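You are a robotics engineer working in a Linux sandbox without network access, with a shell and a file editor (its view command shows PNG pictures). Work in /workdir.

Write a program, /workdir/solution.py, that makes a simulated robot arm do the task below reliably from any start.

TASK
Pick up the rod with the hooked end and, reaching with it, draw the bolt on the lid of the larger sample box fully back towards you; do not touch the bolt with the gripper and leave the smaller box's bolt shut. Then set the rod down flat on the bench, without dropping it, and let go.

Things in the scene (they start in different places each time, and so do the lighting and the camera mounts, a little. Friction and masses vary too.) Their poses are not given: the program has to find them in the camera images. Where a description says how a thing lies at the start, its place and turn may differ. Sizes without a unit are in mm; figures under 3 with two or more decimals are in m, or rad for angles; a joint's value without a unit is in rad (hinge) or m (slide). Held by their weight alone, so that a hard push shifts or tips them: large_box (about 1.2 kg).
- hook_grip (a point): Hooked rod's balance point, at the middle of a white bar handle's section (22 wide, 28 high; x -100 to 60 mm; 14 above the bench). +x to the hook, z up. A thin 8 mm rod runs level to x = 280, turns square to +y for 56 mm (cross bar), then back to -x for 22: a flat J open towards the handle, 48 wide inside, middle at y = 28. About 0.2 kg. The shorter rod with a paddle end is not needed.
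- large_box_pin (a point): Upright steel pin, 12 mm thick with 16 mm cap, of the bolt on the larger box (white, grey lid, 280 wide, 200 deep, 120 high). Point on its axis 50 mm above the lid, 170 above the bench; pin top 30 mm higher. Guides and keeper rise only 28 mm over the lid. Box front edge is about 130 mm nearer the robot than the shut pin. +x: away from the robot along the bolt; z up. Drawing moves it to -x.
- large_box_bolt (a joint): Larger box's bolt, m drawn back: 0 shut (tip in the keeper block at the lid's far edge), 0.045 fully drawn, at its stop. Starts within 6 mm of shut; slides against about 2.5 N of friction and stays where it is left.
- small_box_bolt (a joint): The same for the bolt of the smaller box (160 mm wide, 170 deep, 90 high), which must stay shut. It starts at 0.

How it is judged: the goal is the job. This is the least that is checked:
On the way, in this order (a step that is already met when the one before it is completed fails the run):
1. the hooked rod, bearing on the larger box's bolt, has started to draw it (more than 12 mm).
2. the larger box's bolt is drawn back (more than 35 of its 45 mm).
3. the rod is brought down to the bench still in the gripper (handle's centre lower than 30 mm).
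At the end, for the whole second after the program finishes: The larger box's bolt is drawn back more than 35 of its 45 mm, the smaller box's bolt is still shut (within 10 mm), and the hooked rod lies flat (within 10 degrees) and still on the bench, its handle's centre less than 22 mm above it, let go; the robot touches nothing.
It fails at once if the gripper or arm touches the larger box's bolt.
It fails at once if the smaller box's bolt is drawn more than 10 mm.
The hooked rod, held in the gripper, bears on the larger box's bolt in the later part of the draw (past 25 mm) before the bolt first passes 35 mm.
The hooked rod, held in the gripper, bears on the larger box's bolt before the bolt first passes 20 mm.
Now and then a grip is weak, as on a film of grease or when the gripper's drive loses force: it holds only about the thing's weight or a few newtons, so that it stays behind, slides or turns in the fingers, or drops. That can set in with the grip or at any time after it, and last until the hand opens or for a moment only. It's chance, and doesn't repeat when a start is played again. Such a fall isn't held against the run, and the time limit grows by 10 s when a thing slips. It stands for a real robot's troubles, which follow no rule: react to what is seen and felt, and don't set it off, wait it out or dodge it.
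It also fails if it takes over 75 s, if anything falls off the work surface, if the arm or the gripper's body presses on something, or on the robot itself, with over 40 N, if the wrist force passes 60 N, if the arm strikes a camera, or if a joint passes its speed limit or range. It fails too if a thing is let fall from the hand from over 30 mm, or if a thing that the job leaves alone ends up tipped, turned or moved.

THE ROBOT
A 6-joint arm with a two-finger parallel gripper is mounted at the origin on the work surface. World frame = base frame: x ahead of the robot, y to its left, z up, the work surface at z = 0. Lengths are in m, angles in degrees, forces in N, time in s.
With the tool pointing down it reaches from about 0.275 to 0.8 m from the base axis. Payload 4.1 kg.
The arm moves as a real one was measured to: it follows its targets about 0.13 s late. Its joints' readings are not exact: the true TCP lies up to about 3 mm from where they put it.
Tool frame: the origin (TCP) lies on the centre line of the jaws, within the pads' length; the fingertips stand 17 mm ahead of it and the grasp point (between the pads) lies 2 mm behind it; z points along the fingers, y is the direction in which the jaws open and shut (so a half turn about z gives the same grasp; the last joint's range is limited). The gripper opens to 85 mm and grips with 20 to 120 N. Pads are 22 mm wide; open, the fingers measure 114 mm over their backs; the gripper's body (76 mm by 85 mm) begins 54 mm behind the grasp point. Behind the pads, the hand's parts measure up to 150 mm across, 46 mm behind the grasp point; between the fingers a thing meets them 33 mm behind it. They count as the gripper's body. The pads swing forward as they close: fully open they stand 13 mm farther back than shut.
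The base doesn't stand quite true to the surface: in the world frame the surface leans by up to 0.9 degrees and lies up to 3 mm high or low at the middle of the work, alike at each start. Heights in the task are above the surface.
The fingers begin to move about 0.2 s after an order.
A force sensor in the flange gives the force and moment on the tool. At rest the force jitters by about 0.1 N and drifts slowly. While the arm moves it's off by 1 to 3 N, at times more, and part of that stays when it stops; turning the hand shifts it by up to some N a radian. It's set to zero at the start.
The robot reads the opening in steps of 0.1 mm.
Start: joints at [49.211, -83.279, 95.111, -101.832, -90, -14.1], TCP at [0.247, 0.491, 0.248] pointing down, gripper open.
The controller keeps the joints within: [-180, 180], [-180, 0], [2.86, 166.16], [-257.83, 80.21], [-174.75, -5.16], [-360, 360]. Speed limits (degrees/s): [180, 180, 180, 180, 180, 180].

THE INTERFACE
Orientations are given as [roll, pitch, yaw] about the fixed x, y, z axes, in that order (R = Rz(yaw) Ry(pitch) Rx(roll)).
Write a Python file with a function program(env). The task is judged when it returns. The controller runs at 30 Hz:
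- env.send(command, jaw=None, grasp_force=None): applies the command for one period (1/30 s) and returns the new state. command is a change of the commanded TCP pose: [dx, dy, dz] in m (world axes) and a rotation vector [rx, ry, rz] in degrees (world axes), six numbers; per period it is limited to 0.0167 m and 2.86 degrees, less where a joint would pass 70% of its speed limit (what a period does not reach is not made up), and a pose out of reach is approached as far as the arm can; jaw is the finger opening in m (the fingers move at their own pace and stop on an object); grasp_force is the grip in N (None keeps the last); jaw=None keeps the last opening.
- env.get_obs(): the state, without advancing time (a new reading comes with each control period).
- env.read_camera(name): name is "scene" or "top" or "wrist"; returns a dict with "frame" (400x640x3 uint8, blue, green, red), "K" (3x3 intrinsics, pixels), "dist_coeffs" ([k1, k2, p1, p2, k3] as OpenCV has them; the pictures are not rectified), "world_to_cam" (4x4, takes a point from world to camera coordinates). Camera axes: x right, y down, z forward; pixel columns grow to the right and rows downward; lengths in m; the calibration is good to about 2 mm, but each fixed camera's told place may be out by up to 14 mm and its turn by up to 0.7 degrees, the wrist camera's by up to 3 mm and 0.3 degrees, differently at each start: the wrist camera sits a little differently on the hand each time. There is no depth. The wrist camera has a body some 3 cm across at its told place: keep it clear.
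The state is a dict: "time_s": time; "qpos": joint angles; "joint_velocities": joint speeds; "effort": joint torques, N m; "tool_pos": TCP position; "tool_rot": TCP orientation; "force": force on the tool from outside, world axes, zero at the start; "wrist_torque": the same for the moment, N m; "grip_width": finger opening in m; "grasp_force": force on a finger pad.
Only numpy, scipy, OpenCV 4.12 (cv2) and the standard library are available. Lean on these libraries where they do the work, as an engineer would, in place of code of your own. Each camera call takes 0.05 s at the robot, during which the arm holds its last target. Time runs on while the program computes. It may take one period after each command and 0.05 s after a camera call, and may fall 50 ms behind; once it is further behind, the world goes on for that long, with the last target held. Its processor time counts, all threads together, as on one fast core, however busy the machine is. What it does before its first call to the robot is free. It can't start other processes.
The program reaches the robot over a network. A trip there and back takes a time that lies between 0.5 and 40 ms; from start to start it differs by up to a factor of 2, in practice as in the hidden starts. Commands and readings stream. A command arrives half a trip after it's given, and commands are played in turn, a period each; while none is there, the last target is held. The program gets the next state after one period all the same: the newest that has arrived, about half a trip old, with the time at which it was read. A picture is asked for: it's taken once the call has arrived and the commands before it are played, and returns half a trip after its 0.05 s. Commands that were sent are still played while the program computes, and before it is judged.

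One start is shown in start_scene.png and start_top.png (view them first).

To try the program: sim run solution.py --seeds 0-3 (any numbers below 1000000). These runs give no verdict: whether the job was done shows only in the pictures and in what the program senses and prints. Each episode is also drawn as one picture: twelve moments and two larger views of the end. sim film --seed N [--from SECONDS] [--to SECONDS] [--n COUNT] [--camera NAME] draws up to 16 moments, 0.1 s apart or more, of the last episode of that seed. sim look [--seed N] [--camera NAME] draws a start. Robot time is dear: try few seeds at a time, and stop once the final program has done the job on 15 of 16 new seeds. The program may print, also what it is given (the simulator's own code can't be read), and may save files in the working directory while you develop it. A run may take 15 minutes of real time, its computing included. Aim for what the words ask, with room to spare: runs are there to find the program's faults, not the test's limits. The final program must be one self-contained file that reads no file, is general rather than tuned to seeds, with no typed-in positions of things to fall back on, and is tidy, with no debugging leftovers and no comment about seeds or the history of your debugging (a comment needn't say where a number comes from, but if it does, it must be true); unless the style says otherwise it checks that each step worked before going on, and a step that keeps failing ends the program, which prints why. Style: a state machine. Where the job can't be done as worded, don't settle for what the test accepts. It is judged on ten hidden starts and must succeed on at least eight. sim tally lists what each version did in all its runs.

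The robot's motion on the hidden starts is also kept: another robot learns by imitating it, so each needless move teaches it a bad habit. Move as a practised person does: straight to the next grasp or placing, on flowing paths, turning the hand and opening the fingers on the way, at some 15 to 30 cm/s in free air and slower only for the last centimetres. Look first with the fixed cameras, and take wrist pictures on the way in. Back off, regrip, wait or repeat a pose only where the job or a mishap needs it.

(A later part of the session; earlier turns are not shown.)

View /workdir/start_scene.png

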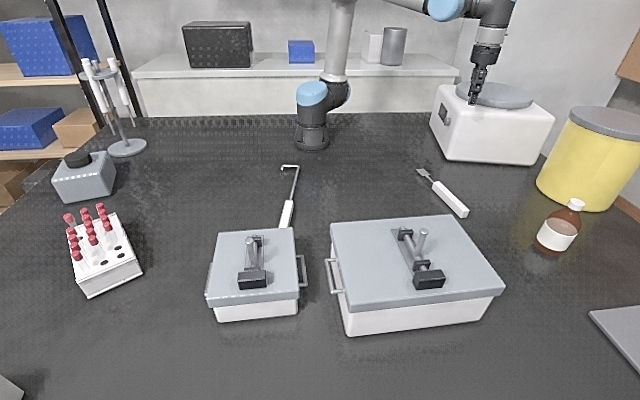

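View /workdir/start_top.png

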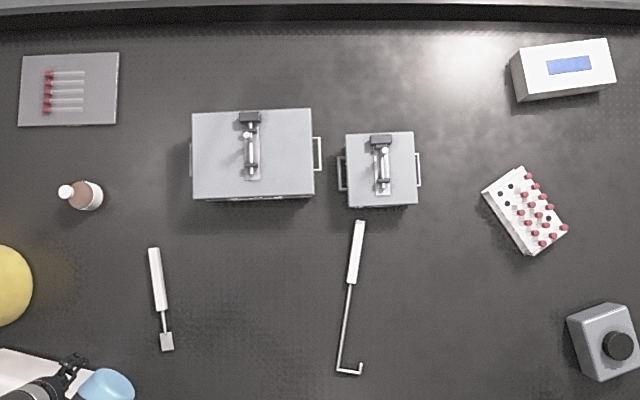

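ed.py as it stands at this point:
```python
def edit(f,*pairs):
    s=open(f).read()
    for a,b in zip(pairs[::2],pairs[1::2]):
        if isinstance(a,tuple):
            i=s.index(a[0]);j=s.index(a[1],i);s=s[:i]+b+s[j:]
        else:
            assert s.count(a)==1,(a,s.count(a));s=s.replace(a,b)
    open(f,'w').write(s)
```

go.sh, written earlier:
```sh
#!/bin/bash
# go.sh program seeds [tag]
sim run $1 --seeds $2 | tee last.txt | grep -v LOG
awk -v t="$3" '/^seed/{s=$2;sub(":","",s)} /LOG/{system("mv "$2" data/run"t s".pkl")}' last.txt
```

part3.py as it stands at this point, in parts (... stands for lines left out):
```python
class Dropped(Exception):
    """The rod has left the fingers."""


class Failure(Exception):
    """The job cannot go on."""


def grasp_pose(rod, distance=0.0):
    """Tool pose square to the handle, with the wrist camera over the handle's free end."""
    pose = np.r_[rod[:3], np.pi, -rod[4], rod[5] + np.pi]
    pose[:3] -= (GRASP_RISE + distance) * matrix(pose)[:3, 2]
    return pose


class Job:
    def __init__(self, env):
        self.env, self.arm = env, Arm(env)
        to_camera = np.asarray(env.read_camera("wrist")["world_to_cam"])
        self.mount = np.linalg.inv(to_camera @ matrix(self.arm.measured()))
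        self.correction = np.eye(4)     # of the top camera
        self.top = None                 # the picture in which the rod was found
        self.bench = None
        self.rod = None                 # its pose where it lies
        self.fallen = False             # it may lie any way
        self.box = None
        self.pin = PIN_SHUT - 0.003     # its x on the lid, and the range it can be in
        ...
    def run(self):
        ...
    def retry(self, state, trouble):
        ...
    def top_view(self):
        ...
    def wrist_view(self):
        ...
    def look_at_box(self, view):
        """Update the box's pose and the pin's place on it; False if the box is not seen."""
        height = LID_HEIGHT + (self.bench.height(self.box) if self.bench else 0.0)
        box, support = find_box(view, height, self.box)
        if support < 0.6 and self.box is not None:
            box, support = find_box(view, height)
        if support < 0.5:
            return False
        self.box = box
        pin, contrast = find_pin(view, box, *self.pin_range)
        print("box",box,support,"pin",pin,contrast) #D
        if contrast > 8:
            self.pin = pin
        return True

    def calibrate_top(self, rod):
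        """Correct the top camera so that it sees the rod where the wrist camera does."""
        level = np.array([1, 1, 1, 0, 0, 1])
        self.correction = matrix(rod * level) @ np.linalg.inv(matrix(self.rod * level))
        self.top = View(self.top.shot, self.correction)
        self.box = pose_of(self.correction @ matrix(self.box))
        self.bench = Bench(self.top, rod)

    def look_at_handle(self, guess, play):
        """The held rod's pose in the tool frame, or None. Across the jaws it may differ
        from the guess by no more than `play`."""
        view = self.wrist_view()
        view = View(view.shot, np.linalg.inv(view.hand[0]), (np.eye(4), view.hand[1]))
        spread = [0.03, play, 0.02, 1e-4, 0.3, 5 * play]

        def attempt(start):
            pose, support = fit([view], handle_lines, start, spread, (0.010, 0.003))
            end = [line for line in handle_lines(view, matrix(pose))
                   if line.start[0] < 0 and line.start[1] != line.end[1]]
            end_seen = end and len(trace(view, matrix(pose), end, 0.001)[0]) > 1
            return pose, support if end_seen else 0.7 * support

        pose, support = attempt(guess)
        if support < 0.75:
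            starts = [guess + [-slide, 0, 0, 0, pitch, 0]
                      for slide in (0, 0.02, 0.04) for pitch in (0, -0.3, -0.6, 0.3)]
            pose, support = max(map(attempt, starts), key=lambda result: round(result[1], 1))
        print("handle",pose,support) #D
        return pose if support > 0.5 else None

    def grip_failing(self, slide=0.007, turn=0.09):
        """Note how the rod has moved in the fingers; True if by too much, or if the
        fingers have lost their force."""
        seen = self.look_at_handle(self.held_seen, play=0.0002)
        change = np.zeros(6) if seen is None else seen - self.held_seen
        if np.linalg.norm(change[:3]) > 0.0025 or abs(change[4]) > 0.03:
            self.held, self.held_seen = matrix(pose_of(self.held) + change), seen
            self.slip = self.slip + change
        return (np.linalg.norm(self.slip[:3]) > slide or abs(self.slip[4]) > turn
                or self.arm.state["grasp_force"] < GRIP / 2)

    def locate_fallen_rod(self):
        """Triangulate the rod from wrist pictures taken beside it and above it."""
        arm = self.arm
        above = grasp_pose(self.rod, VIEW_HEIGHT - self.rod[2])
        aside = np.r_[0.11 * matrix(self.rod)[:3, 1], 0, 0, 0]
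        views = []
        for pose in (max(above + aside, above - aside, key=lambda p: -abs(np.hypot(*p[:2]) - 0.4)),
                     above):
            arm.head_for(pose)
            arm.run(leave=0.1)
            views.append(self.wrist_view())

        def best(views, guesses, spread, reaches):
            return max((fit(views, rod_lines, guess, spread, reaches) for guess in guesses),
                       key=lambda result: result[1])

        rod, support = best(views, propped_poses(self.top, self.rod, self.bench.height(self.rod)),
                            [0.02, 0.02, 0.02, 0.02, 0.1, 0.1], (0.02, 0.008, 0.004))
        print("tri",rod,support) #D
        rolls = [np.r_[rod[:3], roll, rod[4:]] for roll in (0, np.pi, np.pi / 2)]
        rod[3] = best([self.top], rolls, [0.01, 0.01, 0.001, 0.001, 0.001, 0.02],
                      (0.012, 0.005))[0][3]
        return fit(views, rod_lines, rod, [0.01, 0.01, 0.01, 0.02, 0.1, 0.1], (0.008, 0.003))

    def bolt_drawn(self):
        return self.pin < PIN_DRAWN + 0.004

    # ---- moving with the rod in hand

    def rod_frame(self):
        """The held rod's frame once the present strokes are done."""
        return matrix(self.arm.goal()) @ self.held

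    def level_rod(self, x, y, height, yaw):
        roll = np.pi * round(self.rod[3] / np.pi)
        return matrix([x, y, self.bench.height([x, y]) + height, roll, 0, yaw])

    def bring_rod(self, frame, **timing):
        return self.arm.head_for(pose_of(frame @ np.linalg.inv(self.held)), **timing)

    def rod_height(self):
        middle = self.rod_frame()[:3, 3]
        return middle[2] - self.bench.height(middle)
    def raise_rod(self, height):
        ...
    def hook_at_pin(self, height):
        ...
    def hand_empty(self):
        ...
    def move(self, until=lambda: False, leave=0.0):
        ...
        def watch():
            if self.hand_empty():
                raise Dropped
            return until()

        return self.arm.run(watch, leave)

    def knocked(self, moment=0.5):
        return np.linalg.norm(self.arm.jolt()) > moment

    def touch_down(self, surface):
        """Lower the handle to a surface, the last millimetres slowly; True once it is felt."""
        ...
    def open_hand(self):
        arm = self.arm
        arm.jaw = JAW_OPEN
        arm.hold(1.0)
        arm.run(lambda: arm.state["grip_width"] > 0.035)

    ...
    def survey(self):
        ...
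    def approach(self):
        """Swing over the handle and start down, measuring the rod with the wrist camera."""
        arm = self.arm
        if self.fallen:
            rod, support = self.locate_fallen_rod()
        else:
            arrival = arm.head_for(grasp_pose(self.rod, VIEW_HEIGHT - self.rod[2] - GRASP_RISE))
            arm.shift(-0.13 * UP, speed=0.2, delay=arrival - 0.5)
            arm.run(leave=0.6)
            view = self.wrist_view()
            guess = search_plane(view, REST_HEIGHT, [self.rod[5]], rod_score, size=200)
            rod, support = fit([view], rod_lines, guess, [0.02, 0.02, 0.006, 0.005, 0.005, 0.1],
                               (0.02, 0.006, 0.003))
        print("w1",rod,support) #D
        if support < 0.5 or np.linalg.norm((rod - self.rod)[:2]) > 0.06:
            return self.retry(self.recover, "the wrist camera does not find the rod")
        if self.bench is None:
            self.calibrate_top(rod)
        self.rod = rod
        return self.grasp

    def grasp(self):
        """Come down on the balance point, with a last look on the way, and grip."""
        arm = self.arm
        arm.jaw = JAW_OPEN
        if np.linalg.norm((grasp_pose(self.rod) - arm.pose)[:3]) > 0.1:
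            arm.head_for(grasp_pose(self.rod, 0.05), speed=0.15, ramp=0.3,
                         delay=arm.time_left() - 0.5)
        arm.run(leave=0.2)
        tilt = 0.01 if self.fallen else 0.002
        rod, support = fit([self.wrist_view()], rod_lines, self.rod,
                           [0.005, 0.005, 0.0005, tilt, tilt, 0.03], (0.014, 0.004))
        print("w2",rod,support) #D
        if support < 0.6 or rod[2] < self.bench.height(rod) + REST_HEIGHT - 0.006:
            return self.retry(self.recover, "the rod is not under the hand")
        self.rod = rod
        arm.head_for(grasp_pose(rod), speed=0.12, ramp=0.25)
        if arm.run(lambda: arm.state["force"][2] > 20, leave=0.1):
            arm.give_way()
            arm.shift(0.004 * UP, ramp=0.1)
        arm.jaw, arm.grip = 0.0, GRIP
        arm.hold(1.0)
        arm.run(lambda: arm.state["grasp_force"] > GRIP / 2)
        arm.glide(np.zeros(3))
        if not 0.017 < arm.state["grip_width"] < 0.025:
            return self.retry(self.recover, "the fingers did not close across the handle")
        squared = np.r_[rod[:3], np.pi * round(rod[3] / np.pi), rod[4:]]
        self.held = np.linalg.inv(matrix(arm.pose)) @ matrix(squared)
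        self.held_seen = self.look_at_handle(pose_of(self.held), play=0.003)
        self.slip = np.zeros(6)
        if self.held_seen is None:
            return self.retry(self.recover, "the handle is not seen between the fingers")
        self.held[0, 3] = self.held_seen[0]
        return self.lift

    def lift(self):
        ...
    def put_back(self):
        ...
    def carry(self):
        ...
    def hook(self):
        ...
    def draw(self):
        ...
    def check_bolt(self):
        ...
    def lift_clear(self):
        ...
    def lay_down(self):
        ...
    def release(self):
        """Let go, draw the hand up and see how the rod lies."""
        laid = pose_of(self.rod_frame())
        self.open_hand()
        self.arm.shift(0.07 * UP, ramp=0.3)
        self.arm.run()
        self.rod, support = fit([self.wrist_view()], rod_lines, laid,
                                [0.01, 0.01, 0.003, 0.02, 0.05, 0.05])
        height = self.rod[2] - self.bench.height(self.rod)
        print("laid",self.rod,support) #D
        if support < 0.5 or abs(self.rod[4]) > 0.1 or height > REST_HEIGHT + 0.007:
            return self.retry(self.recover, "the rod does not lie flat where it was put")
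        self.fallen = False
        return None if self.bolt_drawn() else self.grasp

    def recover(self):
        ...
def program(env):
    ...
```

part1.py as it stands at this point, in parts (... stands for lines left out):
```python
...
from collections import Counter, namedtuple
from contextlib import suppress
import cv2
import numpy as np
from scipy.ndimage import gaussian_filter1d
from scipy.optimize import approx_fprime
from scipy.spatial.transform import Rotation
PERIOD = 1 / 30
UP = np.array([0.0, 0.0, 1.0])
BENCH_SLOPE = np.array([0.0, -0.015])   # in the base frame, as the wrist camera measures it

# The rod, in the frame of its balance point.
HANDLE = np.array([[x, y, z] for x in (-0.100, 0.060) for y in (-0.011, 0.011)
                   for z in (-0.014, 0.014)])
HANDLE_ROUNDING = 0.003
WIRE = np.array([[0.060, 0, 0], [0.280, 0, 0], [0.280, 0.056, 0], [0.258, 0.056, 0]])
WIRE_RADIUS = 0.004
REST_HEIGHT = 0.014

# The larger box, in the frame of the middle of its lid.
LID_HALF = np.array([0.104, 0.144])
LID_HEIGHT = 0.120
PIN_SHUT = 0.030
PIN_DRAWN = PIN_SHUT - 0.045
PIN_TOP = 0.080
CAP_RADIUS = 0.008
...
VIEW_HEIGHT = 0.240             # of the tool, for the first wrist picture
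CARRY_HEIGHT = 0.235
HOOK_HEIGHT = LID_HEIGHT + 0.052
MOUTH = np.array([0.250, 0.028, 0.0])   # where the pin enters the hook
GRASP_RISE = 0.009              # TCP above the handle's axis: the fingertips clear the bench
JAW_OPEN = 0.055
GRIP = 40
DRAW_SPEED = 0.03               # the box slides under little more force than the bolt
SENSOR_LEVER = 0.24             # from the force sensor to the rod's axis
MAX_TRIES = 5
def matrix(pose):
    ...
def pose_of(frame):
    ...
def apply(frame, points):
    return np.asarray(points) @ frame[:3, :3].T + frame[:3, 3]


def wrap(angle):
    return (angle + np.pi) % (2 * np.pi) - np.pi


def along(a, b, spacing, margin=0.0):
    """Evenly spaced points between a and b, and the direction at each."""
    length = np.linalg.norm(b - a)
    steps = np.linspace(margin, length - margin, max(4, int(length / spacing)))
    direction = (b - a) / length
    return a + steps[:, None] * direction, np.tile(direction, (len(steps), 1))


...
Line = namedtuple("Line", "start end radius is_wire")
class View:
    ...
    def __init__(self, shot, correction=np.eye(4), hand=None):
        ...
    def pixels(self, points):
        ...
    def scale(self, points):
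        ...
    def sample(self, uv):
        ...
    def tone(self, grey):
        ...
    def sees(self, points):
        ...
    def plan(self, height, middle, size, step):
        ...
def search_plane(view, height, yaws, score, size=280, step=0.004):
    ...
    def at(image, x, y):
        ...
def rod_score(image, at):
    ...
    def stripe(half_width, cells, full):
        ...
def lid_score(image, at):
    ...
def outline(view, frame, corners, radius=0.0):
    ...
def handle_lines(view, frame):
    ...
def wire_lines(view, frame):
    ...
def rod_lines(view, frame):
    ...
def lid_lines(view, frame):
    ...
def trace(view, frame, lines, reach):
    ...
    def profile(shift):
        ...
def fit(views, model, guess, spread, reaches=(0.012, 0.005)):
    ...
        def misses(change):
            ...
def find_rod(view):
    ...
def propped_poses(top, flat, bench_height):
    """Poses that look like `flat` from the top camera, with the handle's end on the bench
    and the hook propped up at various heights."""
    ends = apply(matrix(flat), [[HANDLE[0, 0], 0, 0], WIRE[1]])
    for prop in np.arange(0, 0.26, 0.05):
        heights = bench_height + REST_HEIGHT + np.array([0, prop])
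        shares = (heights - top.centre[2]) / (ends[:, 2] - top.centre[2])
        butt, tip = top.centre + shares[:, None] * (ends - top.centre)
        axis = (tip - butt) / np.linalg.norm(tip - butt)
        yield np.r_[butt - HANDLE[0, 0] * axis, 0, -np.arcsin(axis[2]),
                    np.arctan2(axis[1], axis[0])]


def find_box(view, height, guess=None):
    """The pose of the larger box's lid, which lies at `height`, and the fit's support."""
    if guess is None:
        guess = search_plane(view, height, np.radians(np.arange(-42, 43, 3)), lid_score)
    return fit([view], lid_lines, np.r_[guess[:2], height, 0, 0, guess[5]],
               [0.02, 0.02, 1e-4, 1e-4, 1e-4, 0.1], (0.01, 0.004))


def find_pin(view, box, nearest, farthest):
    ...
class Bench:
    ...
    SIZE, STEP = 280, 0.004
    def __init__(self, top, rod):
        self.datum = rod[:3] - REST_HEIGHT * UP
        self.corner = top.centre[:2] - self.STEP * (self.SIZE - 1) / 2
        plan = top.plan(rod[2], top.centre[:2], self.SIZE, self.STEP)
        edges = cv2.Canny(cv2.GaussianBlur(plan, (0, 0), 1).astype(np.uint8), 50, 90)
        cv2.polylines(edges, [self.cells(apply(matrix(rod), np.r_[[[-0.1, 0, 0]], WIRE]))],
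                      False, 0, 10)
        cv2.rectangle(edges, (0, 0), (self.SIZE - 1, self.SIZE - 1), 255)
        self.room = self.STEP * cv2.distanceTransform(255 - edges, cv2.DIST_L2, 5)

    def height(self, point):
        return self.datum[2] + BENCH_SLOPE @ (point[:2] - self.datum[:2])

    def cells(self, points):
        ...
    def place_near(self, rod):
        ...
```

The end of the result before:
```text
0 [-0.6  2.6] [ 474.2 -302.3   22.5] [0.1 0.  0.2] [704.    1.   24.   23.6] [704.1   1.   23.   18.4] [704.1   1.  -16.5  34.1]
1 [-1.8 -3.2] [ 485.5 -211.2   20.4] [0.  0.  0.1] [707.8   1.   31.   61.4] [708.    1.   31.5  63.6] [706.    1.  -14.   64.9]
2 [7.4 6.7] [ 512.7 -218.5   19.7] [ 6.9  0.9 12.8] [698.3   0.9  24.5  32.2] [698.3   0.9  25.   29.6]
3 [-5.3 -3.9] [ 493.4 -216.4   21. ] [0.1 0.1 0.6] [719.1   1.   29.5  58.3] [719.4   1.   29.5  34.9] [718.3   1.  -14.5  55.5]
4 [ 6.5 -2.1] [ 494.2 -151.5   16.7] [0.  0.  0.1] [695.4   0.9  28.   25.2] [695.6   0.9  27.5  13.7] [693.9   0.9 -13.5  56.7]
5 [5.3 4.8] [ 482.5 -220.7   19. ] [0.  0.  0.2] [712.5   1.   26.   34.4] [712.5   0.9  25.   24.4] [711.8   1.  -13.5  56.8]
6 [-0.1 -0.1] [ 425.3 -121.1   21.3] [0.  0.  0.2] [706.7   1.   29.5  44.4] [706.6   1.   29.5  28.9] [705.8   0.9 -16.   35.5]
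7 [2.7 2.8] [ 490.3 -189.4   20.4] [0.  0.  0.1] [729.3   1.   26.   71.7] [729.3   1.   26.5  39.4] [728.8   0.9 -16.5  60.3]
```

```bash
cd /workdir; sed -i 's/(0.02, 0.006, 0.003))/(0.024, 0.018, 0.006, 0.003))/' part3.py
cat > fault.sh <<'E'
#!/bin/bash
# fault.sh state ticks seeds tag [length]
cat part1.py part2.py part3.py logwrap.py > devf.py
cat >> devf.py <<X
_n=[None]
_o=Job.$1
def $1(self):
    if _n[0] is None:_n[0]=0
    return _o(self)
Job.$1=$1
def FAULT(s,o,c,jaw,g):
    if _n[0] is not None:
        _n[0]+=1
        if $2<_n[0]<=$2+${5:-8}: jaw=0.026
    return c,jaw,g
X
./go.sh devf.py $3 $4
E
chmod +x fault.sh; ./fault.sh draw 35 8 f; ./fault.sh carry 50 9 f
```

```text
seed 8: ran (32.02 s, 0.85 s of it while the program computed)
  peaks (forces smoothed over 0.04 s; joint_speed as a share of its limit): {'wrist_N': 5.02, 'joint_speed': 0.57}
  printed:
    top rod [ 0.5024 -0.1766  0.0233  0.0002  0.0001  3.376 ] 1.0
    box [ 0.7016  0.1956  0.12    0.     -0.      0.0866] 0.9214285714285714 pin 0.02900000000000001 45.595417
    w1 [ 0.501  -0.1688  0.0207  0.0049  0.0008  3.3922] 0.9710144927536232
    w2 [ 0.5003 -0.1685  0.0208  0.0055  0.0008  3.3902] 1.0
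    handle [-0.0005  0.0012  0.0074 -3.1416  0.0283  3.1375] 1.0
    handle [-0.0005  0.0012  0.0081 -3.1416  0.0207  3.1375] 1.0
    handle [-0.0005  0.0011  0.0078 -3.1416  0.0273  3.1373] 0.9411764705882353
    box [ 0.6938  0.2065  0.121   0.     -0.      0.1025] 0.9071428571428571 pin 0.02900000000000001 27.45732
    hook err [-0.0055 -0.0037 -0.0001] 1.0
    10.7 s: the rod slipped out of the fingers
    top rod [ 0.4556  0.2034 -0.0149 -0.0023 -0.0001  0.0873] 0.5048543689320388
    box [ 0.6938  0.2064  0.121  -0.     -0.      0.1035] 0.9214285714285714 pin 0.013000000000000029 66.138016
    tri [ 0.4551  0.1901  0.069   0.0204 -0.644   0.0204] 0.6936936936936937
    w1 [ 0.46    0.1914  0.0601  1.5576 -0.4711  0.0131] 0.75
    w2 [ 0.4587  0.1939  0.0607  1.5853 -0.4669  0.0085] 0.10344827586206896
    15.1 s: the rod is not under the hand
    top rod [ 0.4557  0.2027 -0.0154 -0.0022 -0.0001  0.0915] 0.5145631067961165
    box [ 0.6937  0.2064  0.121  -0.     -0.      0.1031] 0.9214285714285714 pin 0.01350000000000003 66.37535
    tri [ 0.4552  0.1899  0.069   0.0189 -0.6433  0.0173] 0.6785714285714286
    w1 [ 0.4601  0.1913  0.06    1.5531 -0.4677  0.0135] 0.7410714285714286
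    w2 [ 0.4588  0.1939  0.0606  1.5808 -0.4637  0.006 ] 0.10344827586206896
    19.8 s: the rod is not under the hand
    top rod [ 0.4572  0.2025 -0.0038 -0.0021 -0.0003  0.0836] 0.5825242718446602
    box [ 0.6937  0.2064  0.121  -0.     -0.      0.1033] 0.9214285714285714 pin 0.013000000000000029 66.26149
    tri [ 0.4556  0.1899  0.0688  0.0154 -0.6343  0.0184] 0.6785714285714286
    w1 [ 0.4601  0.1913  0.0602  1.5541 -0.4688  0.0139] 0.7232142857142857
    w2 [ 0.4585  0.1939  0.0607  1.5817 -0.464   0.0064] 0.06779661016949153
    24.5 s: the rod is not under the hand
    top rod [ 0.4554  0.2041 -0.0151 -0.0021 -0.0001  0.084 ] 0.5533980582524272
    box [ 0.6937  0.2064  0.121  -0.     -0.      0.1031] 0.9214285714285714 pin 0.01350000000000003 65.571594
    tri [ 0.4553  0.19    0.069   0.0144 -0.6407  0.0204] 0.6696428571428571
    w1 [ 0.4602  0.1914  0.0601  1.5521 -0.4674  0.0151] 0.7321428571428571
    w2 [ 0.4588  0.1939  0.0607  1.5797 -0.4633  0.0043] 0.1206896551724138
    29.1 s: the rod is not under the hand
    Stopped: 'survey' keeps failing: the rod is not under the hand
seed 8 drawn, picture: /workdir/pics/film_15_8.png
1 run
seed 9: ran (25.12 s, 0.44 s of it while the program computed)
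  peaks (forces smoothed over 0.04 s; joint_speed as a share of its limit): {'wrist_N': 8.27, 'joint_speed': 0.51}
  printed:
    top rod [ 0.5011 -0.2182  0.0173 -0.0001  0.0003  3.3246] 0.9805825242718447
    box [ 0.7242 -0.1357  0.12   -0.     -0.      0.1037] 0.9571428571428572 pin 0.027500000000000007 53.82134
    w1 [ 0.4894 -0.2256  0.0192  0.0052  0.0008  3.3439] 0.9850746268656716
    w2 [ 0.4882 -0.2253  0.0192  0.0051  0.0008  3.3415] 0.92
    handle [-0.0006  0.0028  0.0082  3.1416 -0.0048 -3.1424] 0.9428571428571428
    handle [-0.0007  0.0028  0.0081  3.1416  0.     -3.1424] 1.0
    7.6 s: the rod slipped out of the fingers
    top rod [ 0.5424 -0.1645  0.0261  0.     -0.0004  4.9055] 1.0
    box [ 0.711  -0.1381  0.1239  0.     -0.      0.1251] 0.9642857142857143 pin 0.028000000000000008 57.801643
    tri [ 0.5452 -0.1632  0.0214  0.073  -0.0173 -1.3809] 0.824
    w1 [ 0.5451 -0.1632  0.0207  0.0701  0.0072 -1.3809] 0.8174603174603174
    w2 [ 0.5443 -0.1645  0.0202  0.0305  0.0033 -1.3873] 0.8490566037735849
    handle [ 0.0029 -0.0019  0.0273  3.1416 -0.0745  3.1604] 0.918918918918919
    handle [ 0.003  -0.0018  0.0279  3.1416 -0.0818  3.1606] 0.7027027027027027
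    handle [ 0.003  -0.0015  0.0287  3.1416 -0.0949  3.1611] 0.5945945945945946
    box [ 0.7147 -0.1376  0.1239  0.     -0.      0.1296] 0.95 pin 0.028000000000000008 50.59675
    hook err [ 0.0042 -0.0021  0.    ] 1.0
    contact 0.018834978885095912 0.06283497888509591 3.061343422380698
    handle [ 0.0027 -0.0015  0.0271  3.1416 -0.0679  3.1611] 0.5675675675675675
    box [ 0.713  -0.1378  0.1239  0.     -0.      0.1287] 0.9428571428571428 pin -0.015499999999999996 53.794815
    dragged 0.001704690173130241
    place 0.36638224576042233 -0.12380262322564428 0.65315345650542
    handle [ 0.0026 -0.0015  0.0275  3.1416 -0.0756  3.1611] 0.6216216216216216
    touch 0.015500401547864381
    laid [ 0.3672 -0.1201  0.0186 -0.0053  0.0093  0.6519] 1.0
    Done: the bolt is drawn and the rod lies on the bench.
seed 9 drawn, picture: /workdir/pics/film_16_9.png
1 run
```

```bash
cd /workdir; python3 - <<'E'
import pickle,cv2,numpy as np
a=pickle.load(open('data/runf8.pkl','rb'))[1];b=pickle.load(open('data/runf9.pkl','rb'))[1]
f=lambda s,i:s[i][2]['frame']
z=cv2.resize(f(a,8)[90:290,60:380],None,fx=2,fy=2,interpolation=cv2.INTER_CUBIC)
cv2.imwrite('m2.png',np.vstack([np.hstack([z,f(a,9),f(a,10)]),np.hstack([f(a,11),f(b,7),f(b,8)]),np.hstack([f(b,9),f(b,10),f(b,12)])]))
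E
```

View /workdir/m2.png

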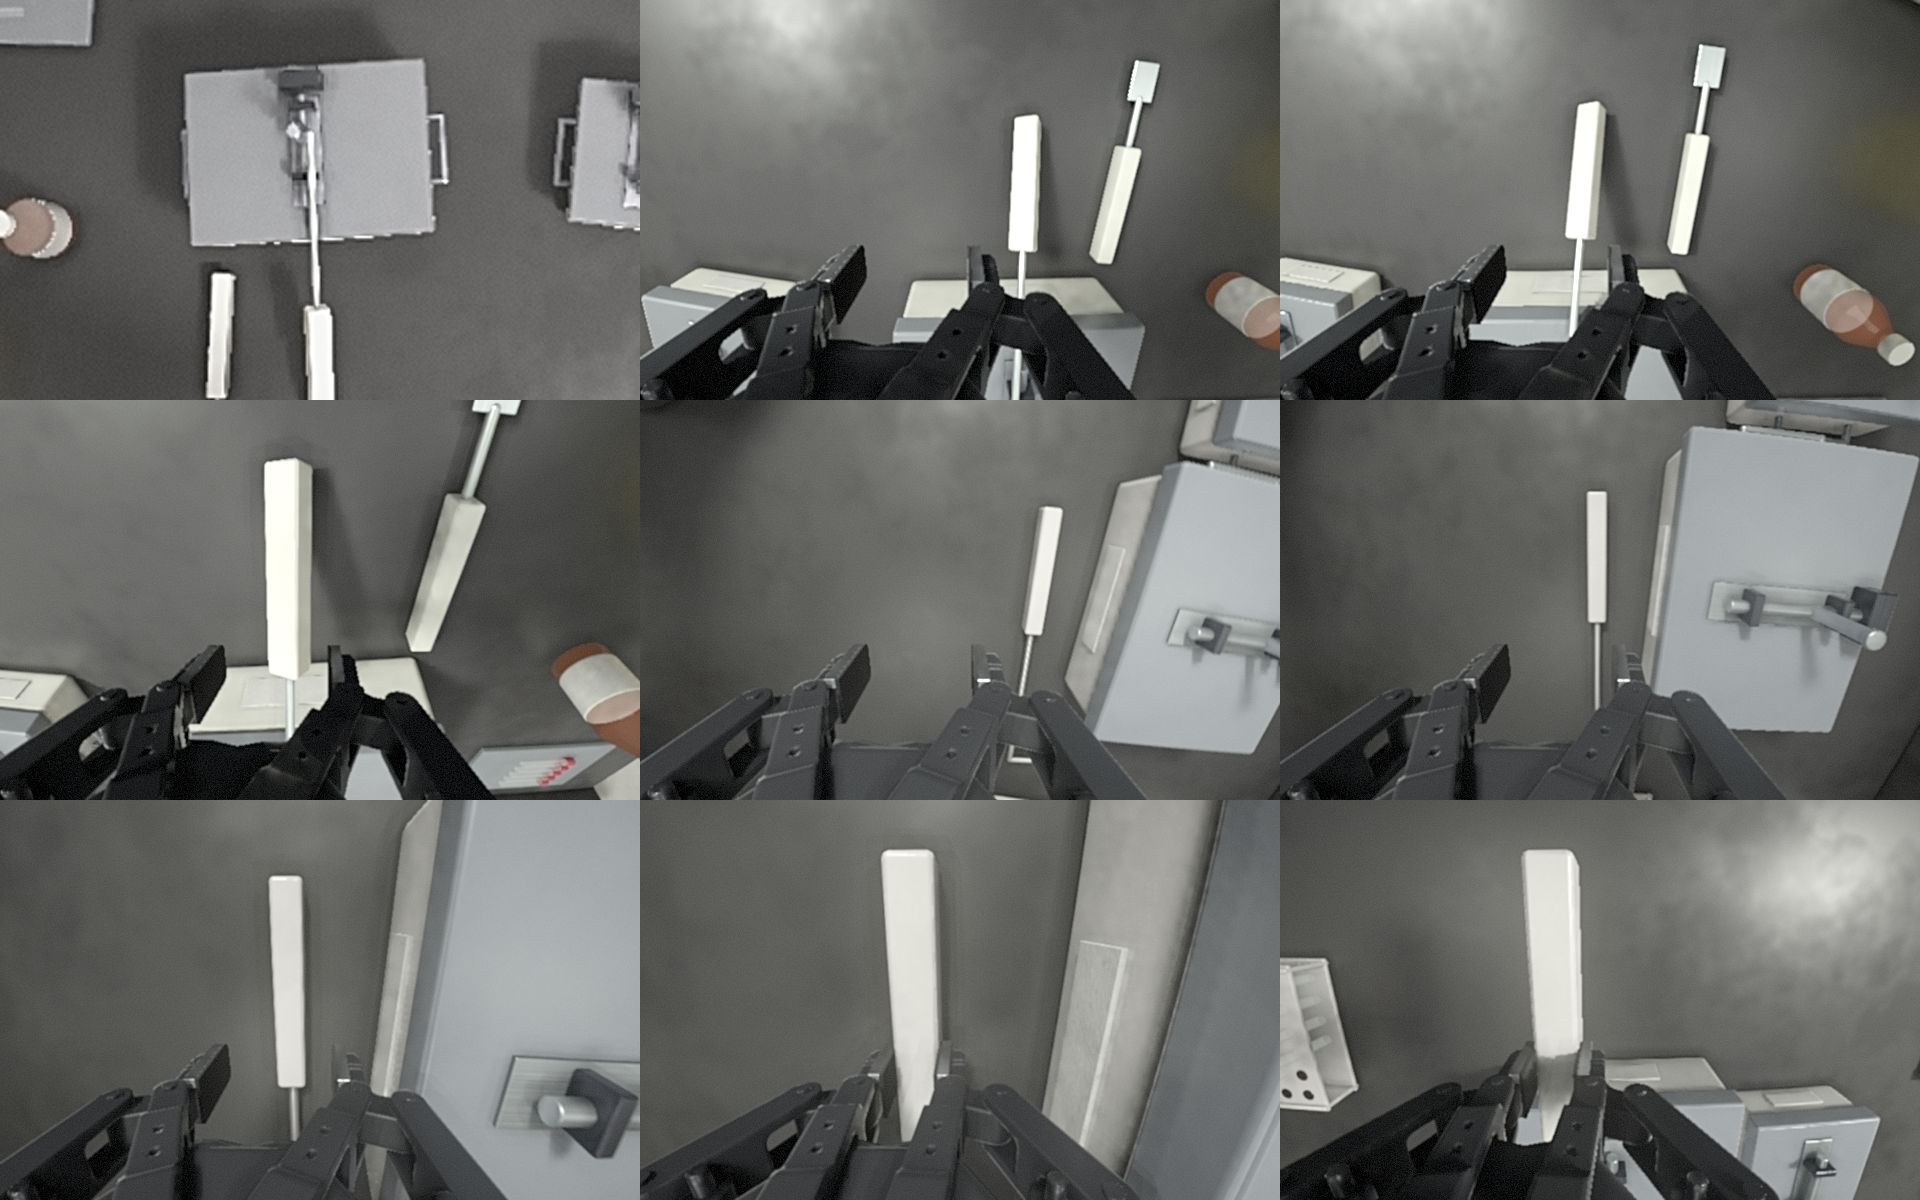

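```bash
cd /workdir; python3 - <<'E'
from ed import edit
edit('part1.py',
'''        cv2.polylines(edges, [self.cells(apply(matrix(rod), np.r_[[[-0.1, 0, 0]], WIRE]))],
                      False, 0, 10)
''','''        spine = apply(matrix(rod), np.vstack([BUTT, WIRE]))
        cv2.polylines(edges, [self.cells(spine)], False, 0, 10)
''',
'''cv2.DIST_L2, 5)
''','''cv2.DIST_L2, 5)
        # Narrow bright things in the picture that could be taken for parts of the rod.
        self.lookalikes = cv2.morphologyEx(top.grey, cv2.MORPH_TOPHAT, np.ones((19, 19)))
        cv2.polylines(self.lookalikes, [top.pixels(spine).astype(np.int32)], False, 0, 18)
''',
"HANDLE_ROUNDING = 0.003\n","HANDLE_ROUNDING = 0.003\nBUTT = np.array([-0.100, 0, 0])\n",
"[[HANDLE[0, 0], 0, 0], WIRE[1]]","[BUTT, WIRE[1]]",
("        yield np.r_[butt","def find_box"),'''        for roll in (0, -np.pi / 3) if prop else (0,):
            yield np.r_[butt - BUTT[0] * axis, roll, -np.arcsin(axis[2]),
                        np.arctan2(axis[1], axis[0])]


''',
"and the hook propped up at various heights.","and the far end propped up at various heights, the hook level or hanging down.",
"def along(",'''def tilt(roll):
    """How far a roll is from lying flat, either way up."""
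    return wrap(2 * roll) / 2


def along(''')
edit('part3.py',
("def grasp_pose","class Job"),'''def grasp_pose(rod, distance=0.0):
    """Tool pose square to the handle, with the wrist camera over the handle's free end.
    The hand leans sideways with a rolled rod as far as its height over the bench allows."""
    lean = np.interp(rod[2], [0.03, 0.055], [0.0, 0.6])
    pose = np.r_[rod[:3], np.pi - np.clip(tilt(rod[3]), -lean, lean), -rod[4], rod[5] + np.pi]
    pose[:3] -= (GRASP_RISE + distance) * matrix(pose)[:3, 2]
    return pose


def viewing_pose(rod):
    return np.r_[rod[:2], VIEW_HEIGHT, np.pi, 0, rod[5] + np.pi]


''',
"grasp_pose(self.rod, VIEW_HEIGHT - self.rod[2])","viewing_pose(self.rod)",
"grasp_pose(self.rod, VIEW_HEIGHT - self.rod[2] - GRASP_RISE)","viewing_pose(self.rod)",
("        def best(views","    def bolt_drawn"),'''        def best(guesses, reaches):
            spread = [0.02, 0.02, 0.02, 0.1, 0.1, 0.1]
            return max((fit(views, rod_lines, guess, spread, reaches) for guess in guesses),
                       key=lambda result: result[1])

        def rolled(roll):
            return np.r_[rod[:3], roll, rod[4:]]

        def top_support(pose):
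            return fit([self.top], wire_lines, pose, [0.01, 0.01, 1e-3, 1e-3, 1e-3, 0.02])[1]

        level = self.bench.height(self.rod)
        rod, support = best(propped_poses(self.top, self.rod, level), (0.02, 0.008, 0.004))
        print("tri",rod,support) #D
        if rod[2] > level + REST_HEIGHT + 0.006:
            rod, support = best(map(rolled, np.radians([0, -30, -60, -90, -120])), (0.008, 0.003))
        else:
            rod[3] = 0.0
        either_way = [rolled(rod[3]), rolled(rod[3] + np.pi)]
        if abs(tilt(rod[3])) < 0.4:
            return max(either_way, key=top_support), support
        return min(either_way, key=lambda pose: np.sin(pose[3])), support

''',
("    def look_at_handle","        view = self.wrist_view()\n        view = View"),'''    def look_at_handle(self, guess, spread):
        """The held rod's pose in the tool frame, or None."""
''',
"        spread = [0.03, play, 0.02, 1e-4, 0.3, 5 * play]\n","",
"0.7 * support","0.4 * support","support < 0.75","support < 0.5","pose if support > 0.5 else None","pose if support > 0.4 else None",
"        seen = self.look_at_handle(self.held_seen, play=0.0002)\n","        if self.held_seen is None:\n            return True\n        seen = self.look_at_handle(self.held_seen, [0.03, 1e-4, 0.02, 1e-4, 0.3, 0.001])\n",
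("        roll = np.pi * round(self.rod[3]","    def bring_rod"),'''        """The rod as flat as an upright hand can hold it: a hook that hangs down is
        raised to the level of the handle's end."""
        roll = np.pi + pose_of(self.held)[3]
        droop = max(0.0, -WIRE[2, 1] * np.sin(roll) - 0.010)
        pitch = -droop / (WIRE[2, 0] - BUTT[0])
        return matrix([x, y, self.bench.height([x, y]) + height, roll, pitch, yaw])

''',
("        tilt = 0.01 if",'        print("w2"'),'''        slant = [0.05, 0.01] if self.fallen else [0.002, 0.002]
        rod, support = fit([self.wrist_view()], rod_lines, self.rod,
                           [0.008, 0.008, 0.0005, *slant, 0.03], (0.014, 0.004))
''',
"support < 0.6 or rod[2]","support < 0.4 or rod[2]",
("        if not 0.017 <","        if self.held_seen is None:\n            return self.retry"),'''        if self.hand_empty():
            return self.retry(self.recover, "the fingers closed on nothing")
        held = pose_of(np.linalg.inv(matrix(arm.pose)) @ matrix(rod))
        self.held_seen, self.slip = None, np.zeros(6)
        if arm.state["grip_width"] > 0.024:
            self.held = matrix(held)
            return self.retry(self.lift_clear, "the rod is held askew and must be laid flat")
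        held[3] -= tilt(held[3])
        self.held = matrix(held)
        self.held_seen = self.look_at_handle(held, [0.01, 0.003, 0.0003, 1e-4, 0.003, 0.015])
''',
("        laid = pose_of","        self.rod, support = fit([self.wrist_view()], rod_lines, laid"),'''        laid = pose_of(self.rod_frame())
        laid[2:5] = self.bench.height(laid) + REST_HEIGHT, laid[3] - tilt(laid[3]), 0.0
        self.open_hand()
        self.arm.shift(0.07 * UP, ramp=0.3)
        self.arm.run()
''',
"[0.01, 0.01, 0.003, 0.02, 0.05, 0.05])","[0.01, 0.01, 0.003, 0.02, 0.05, 0.05], (0.02, 0.01, 0.004))",
'''        arm.run(lambda: arm.state["grip_width"] > 0.035)
''','''        arm.run(lambda: arm.state["grip_width"] > 0.040)
        arm.glide(np.zeros(3))
''')
E
./fault.sh draw 35 8 f; ./fault.sh lay_down 12 10 f;  ./fault.sh hook 1 12 f
```

```text
seed 8: ran (42.34 s, 0.78 s of it while the program computed)
  peaks (forces smoothed over 0.04 s; joint_speed as a share of its limit): {'wrist_N': 8.63, 'joint_speed': 0.36}
  printed:
    top rod [ 0.5024 -0.1766  0.0233  0.0002  0.0001  3.376 ] 1.0
    box [ 0.7016  0.1956  0.12    0.     -0.      0.0866] 0.9214285714285714 pin 0.02900000000000001 45.595417
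    w1 [ 0.501  -0.1688  0.0205  0.0048  0.0008  3.3924] 0.9710144927536232
    w2 [ 0.5003 -0.1685  0.0206  0.0054  0.0008  3.3901] 1.0
    handle [-0.0005  0.0009  0.009  -3.1416  0.0004 -3.1414] 1.0
    handle [-0.0003  0.0009  0.0091 -3.1416  0.0051 -3.1415] 1.0
    handle [-0.0005  0.0008  0.0087 -3.1416  0.0082 -3.1417] 0.9705882352941176
    box [ 0.6937  0.2065  0.1208  0.     -0.      0.1025] 0.9 pin 0.02900000000000001 26.484766
    hook err [-0.0055 -0.0036 -0.    ] 1.0
    10.7 s: the rod slipped out of the fingers
    top rod [ 0.4573  0.2011 -0.004  -0.0022 -0.0003  0.0909] 0.5533980582524272
    box [ 0.6936  0.2064  0.1208 -0.     -0.      0.1035] 0.9214285714285714 pin 0.013000000000000029 65.29829
    tri [ 0.4621  0.193   0.0543 -0.9069 -0.4332  0.0054] 0.990990990990991
    w1 [ 0.4619  0.1929  0.0549 -0.9175 -0.4335  0.0055] 0.9732142857142857
    w2 [ 0.4612  0.1934  0.0551 -1.0927 -0.4316 -0.016 ] 0.9814814814814815
    16.2 s: the rod is held askew and must be laid flat
    place 0.38618616381550724 0.11837214964648987 -0.539577706857758
    touch 0.09801332380705442
    laid [ 0.4093  0.1367  0.016   0.0003 -0.0099 -0.3935] 0.3225806451612903
    21.3 s: the rod does not lie flat where it was put
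    top rod [ 0.3856  0.0878  0.0113 -0.0016 -0.      5.8998] 0.883495145631068
    box [ 0.6937  0.2064  0.1208 -0.     -0.      0.1027] 0.9214285714285714 pin 0.01350000000000003 41.242462
    tri [ 0.3917  0.0885  0.0105 -1.3974 -0.0278 -0.3879] 0.9523809523809523
    w1 [ 0.3917  0.0885  0.0105  3.1416 -0.0278 -0.3879] 0.9523809523809523
    w2 [ 0.3905  0.0879  0.0105  3.1776 -0.0266 -0.3886] 1.0
    25.7 s: the rod is not under the hand
    top rod [ 0.3859  0.0876  0.0133 -0.0016 -0.      5.8999] 0.8932038834951457
    box [ 0.6937  0.2064  0.1208 -0.     -0.      0.1033] 0.9214285714285714 pin 0.01350000000000003 40.83306
    tri [ 0.3916  0.0886  0.0109 -1.3987 -0.042  -0.3883] 0.9291338582677166
    w1 [ 0.3916  0.0886  0.0109  3.1416 -0.042  -0.3883] 0.9291338582677166
    w2 [ 0.3905  0.088   0.011   3.1793 -0.0407 -0.3869] 1.0
    handle [ 0.0002 -0.0006  0.0088  0.     -0.0015 -3.1438] 0.9696969696969697
    handle [-0.     -0.0005  0.0081  0.     -0.0124 -3.1432] 0.8823529411764706
    handle [ 0.     -0.0005  0.0085  0.     -0.0198 -3.1434] 0.9411764705882353
    box [ 0.6937  0.2065  0.1208  0.     -0.      0.1037] 0.9071428571428571 pin 0.01350000000000003 38.168747
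    hook err [-0.0067 -0.0042 -0.0001] 1.0
    contact 0.022819849437547165 0.052319849437547195 2.7430354679053672
    handle [ 0.     -0.0005  0.0083  0.     -0.0169 -3.1435] 0.9117647058823529
    box [ 0.691   0.2058  0.1208 -0.     -0.      0.1025] 0.9142857142857143 pin -0.013999999999999995 67.232635
    dragged 0.0027349041027081578
    place 0.39507180621949767 0.10971723699616656 -0.41985689508944446
    handle [ 0.     -0.0005  0.0084  0.     -0.0156 -3.1434] 0.9411764705882353
    touch 0.010228264501495908
    laid [ 0.3962  0.1098  0.0168 -3.1356 -0.0143 -0.4217] 1.0
    Done: the bolt is drawn and the rod lies on the bench.
seed 8 drawn, picture: /workdir/pics/film_17_8.png
1 run
seed 10: ran (28.69 s, 0.35 s of it while the program computed)
  peaks (forces smoothed over 0.04 s; joint_speed as a share of its limit): {'wrist_N': 8.81, 'joint_speed': 0.4}
  printed:
    top rod [ 0.527  -0.1727  0.0129 -0.0001  0.0003  3.412 ] 1.0
    box [ 0.7191  0.1601  0.12   -0.      0.     -0.1184] 0.9714285714285714 pin 0.024500000000000004 29.666874
    w1 [ 0.5261 -0.1734  0.0206  0.0055  0.0008  3.431 ] 0.9710144927536232
    w2 [ 0.5255 -0.174   0.0206  0.0057  0.0009  3.4277] 0.9811320754716981
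    handle [-0.0009  0.0005  0.0092 -3.1416  0.0011  3.1344] 1.0
    handle [-0.0007  0.0005  0.0089 -3.1416  0.0162  3.1342] 1.0
    handle [-0.0006  0.0005  0.0094 -3.1416  0.0158  3.134 ] 1.0
    box [ 0.7127  0.1635  0.1215  0.      0.     -0.0974] 0.9642857142857143 pin 0.024500000000000004 34.38332
    hook err [-0.0092 -0.0025 -0.    ] 0.9534883720930233
    contact 0.019860750957766606 0.06036075095776661 2.6797653431370594
    handle [-0.0006  0.0005  0.0093 -3.1416  0.0161  3.134 ] 1.0
    box [ 0.7117  0.1635  0.1215  0.      0.     -0.0979] 0.9357142857142857 pin -0.014999999999999996 44.434036
    dragged 0.0010228197839265984
    place 0.36955753921051065 0.09000211318016857 -0.6210095865925097
    12.8 s: the rod slipped out of the fingers
    top rod [ 0.423   0.1815  0.0143  0.     -0.0001  5.3   ] 0.8932038834951457
    box [ 0.7116  0.1637  0.1215 -0.      0.     -0.0996] 0.95 pin -0.014499999999999996 27.534466
    tri [ 0.4301  0.1775  0.0106  0.0525 -0.0174 -0.9849] 0.9541984732824428
    w1 [ 0.4301  0.1775  0.0106  3.1416 -0.0174 -0.9849] 0.9541984732824428
    w2 [ 0.4303  0.1771  0.0106  3.1592 -0.0185 -0.9862] 1.0
    handle [-0.0005 -0.0007  0.009   0.      0.0002  3.1377] 0.8823529411764706
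    handle [-0.0006 -0.0007  0.0087  0.     -0.0043  3.1377] 0.9117647058823529
    18.4 s: the grip does not hold as the rod is lifted
    handle [ 0.     -0.0007  0.0224  0.      0.0119  3.1376] 0.918918918918919
    touch -0.0011973378754598692
    w2 [ 0.4297  0.1765  0.0106  3.1572 -0.0228 -0.9842] 0.8421052631578947
    handle [ 0.0001 -0.0007  0.0089  0.      0.0001  3.1356] 0.8787878787878788
    handle [ 0.     -0.0007  0.0081  0.      0.0128  3.1356] 0.8787878787878788
    place 0.4296173184710919 0.1766166568823975 -0.9842417588725447
    handle [ 0.     -0.0007  0.0084  0.      0.0091  3.1354] 0.8181818181818182
    touch 0.010169926423465599
    laid [ 0.4295  0.1762  0.0152 -3.1452 -0.041  -0.9751] 0.98
    Done: the bolt is drawn and the rod lies on the bench.
seed 10 drawn, picture: /workdir/pics/film_18_10.png
1 run
seed 12: ran (40.53 s, 0.62 s of it while the program computed)
  peaks (forces smoothed over 0.04 s; joint_speed as a share of its limit): {'wrist_N': 7.58, 'joint_speed': 0.46}
  printed:
    top rod [ 0.4936 -0.2177  0.0071  0.0007  0.0011  3.1148] 0.9902912621359223
    box [ 0.7351 -0.1375  0.12    0.      0.     -0.0815] 0.95 pin 0.024000000000000004 41.28088
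    w1 [ 0.4945 -0.2248  0.0223  0.0073  0.0009  3.1366] 0.9710144927536232
    w2 [ 0.4937 -0.2252  0.0227  0.0086  0.001   3.1374] 1.0
    handle [-0.0006  0.0018  0.009  -3.1416 -0.0001 -3.1425] 1.0
    handle [-0.0006  0.0019  0.0089 -3.1416 -0.0019 -3.1424] 1.0
    handle [-0.0008  0.0018  0.0081 -3.1416  0.0073 -3.1429] 0.9411764705882353
    box [ 0.7357 -0.1402  0.127   0.      0.     -0.0588] 0.9642857142857143 pin 0.025000000000000005 29.475739
    hook err [-0.0014 -0.003   0.    ] 1.0
    8.9 s: the rod slipped out of the fingers
    top rod [ 0.5096 -0.1511  0.0395 -0.     -0.0005  6.2075] 0.5436893203883495
    box [ 0.7356 -0.1403  0.1271  0.      0.     -0.0584] 0.9428571428571428 pin 0.02 43.32391
    tri [ 0.5027 -0.1437  0.0639 -1.0098 -0.4557 -0.1001] 1.0
    w1 [ 0.5029 -0.1438  0.0631 -1.0595 -0.4419 -0.1039] 0.991304347826087
    w2 [ 0.5015 -0.1414  0.063  -0.9257 -0.4503 -0.1127] 0.8518518518518519
    handle [-0.001   0.002   0.009   3.1416  0.0005  3.147 ] 0.5588235294117647
    handle [-0.0025  0.002   0.0044  3.1416  0.0224  3.1468] 0.5294117647058824
    15.2 s: the grip does not hold as the rod is lifted
    handle [-0.0024  0.002   0.0043  3.1416  0.0286  3.1466] 0.5294117647058824
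    touch 0.09940405467084368
    w2 [ 0.5007 -0.1498  0.0625 -0.92   -0.4577 -0.145 ] 0.6578947368421053
    handle [ 0.0042 -0.0007  0.0091  3.1416 -0.0002  3.1328] 0.5277777777777778
    handle [ 0.0042 -0.0007  0.01    3.1416 -0.0033  3.1323] 0.5277777777777778
    handle [ 0.004  -0.0007  0.0099  3.1416  0.0103  3.1323] 0.5277777777777778
    18.4 s: the rod met something on the way
    handle [ 0.0044 -0.0007  0.0096  3.1416  0.0136  3.1322] 0.5555555555555556
    place 0.4968882651552211 -0.2989961013597265 -0.49347649402207183
    handle [ 0.005  -0.0007  0.0102  3.1416  0.0041  3.1323] 0.5555555555555556
    touch 0.07428221610157135
    laid [ 0.4908 -0.1902  0.0214  0.0003  0.0262  0.0003] 0.2153846153846154
    23.4 s: the rod does not lie flat where it was put
    top rod [ 0.4869 -0.2164  0.0352 -0.0016 -0.0013  5.9897] 0.8932038834951457
    box [ 0.7357 -0.1402  0.1271  0.      0.     -0.0581] 0.9428571428571428 pin 0.023000000000000003 2.6414318
    tri [ 0.4843 -0.2099  0.0586  0.0249 -0.4263 -0.2321] 0.8888888888888888
    w1 [ 0.4843 -0.2099  0.0585  0.0256 -0.4291 -0.2316] 0.8879310344827587
    w2 [ 0.4824 -0.2085  0.0587  0.0173 -0.4305 -0.2269] 0.9642857142857143
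    handle [-0.      0.0003  0.0091  3.1416  0.0006 -3.139 ] 1.0
    handle [-0.0007  0.0003  0.0095  3.1416 -0.0001 -3.1391] 0.9117647058823529
    handle [ 0.      0.0003  0.009   3.1416  0.0052 -3.1395] 0.7941176470588235
    box [ 0.7357 -0.1402  0.1271  0.      0.     -0.0571] 0.9714285714285714 pin 0.023000000000000003 2.2572956
    hook err [ 0.0016 -0.003   0.0001] 1.0
    contact 0.024882146056023145 0.06088214605602314 3.03104707844454
    handle [ 0.      0.0003  0.009   3.1416  0.0035 -3.1395] 0.7647058823529411
    box [ 0.7286 -0.1403  0.1271  0.      0.     -0.057 ] 0.95 pin -0.015999999999999997 38.114304
    dragged 0.007080772294027926
    box [ 0.7286 -0.1403  0.1271  0.      0.     -0.0571] 0.9428571428571428 pin -0.014919227705972073 32.70352
    place 0.3518783054914172 -0.12417307918636108 0.46649205806933514
    handle [ 0.0001  0.0003  0.0086  3.1416  0.008  -3.1396] 0.6571428571428571
    touch 0.0097285182462087
    laid [ 0.3516 -0.1237  0.0209  0.0015 -0.0115  0.4722] 1.0
    Done: the bolt is drawn and the rod lies on the bench.
seed 12 drawn, picture: /workdir/pics/film_19_12.png
1 run
```

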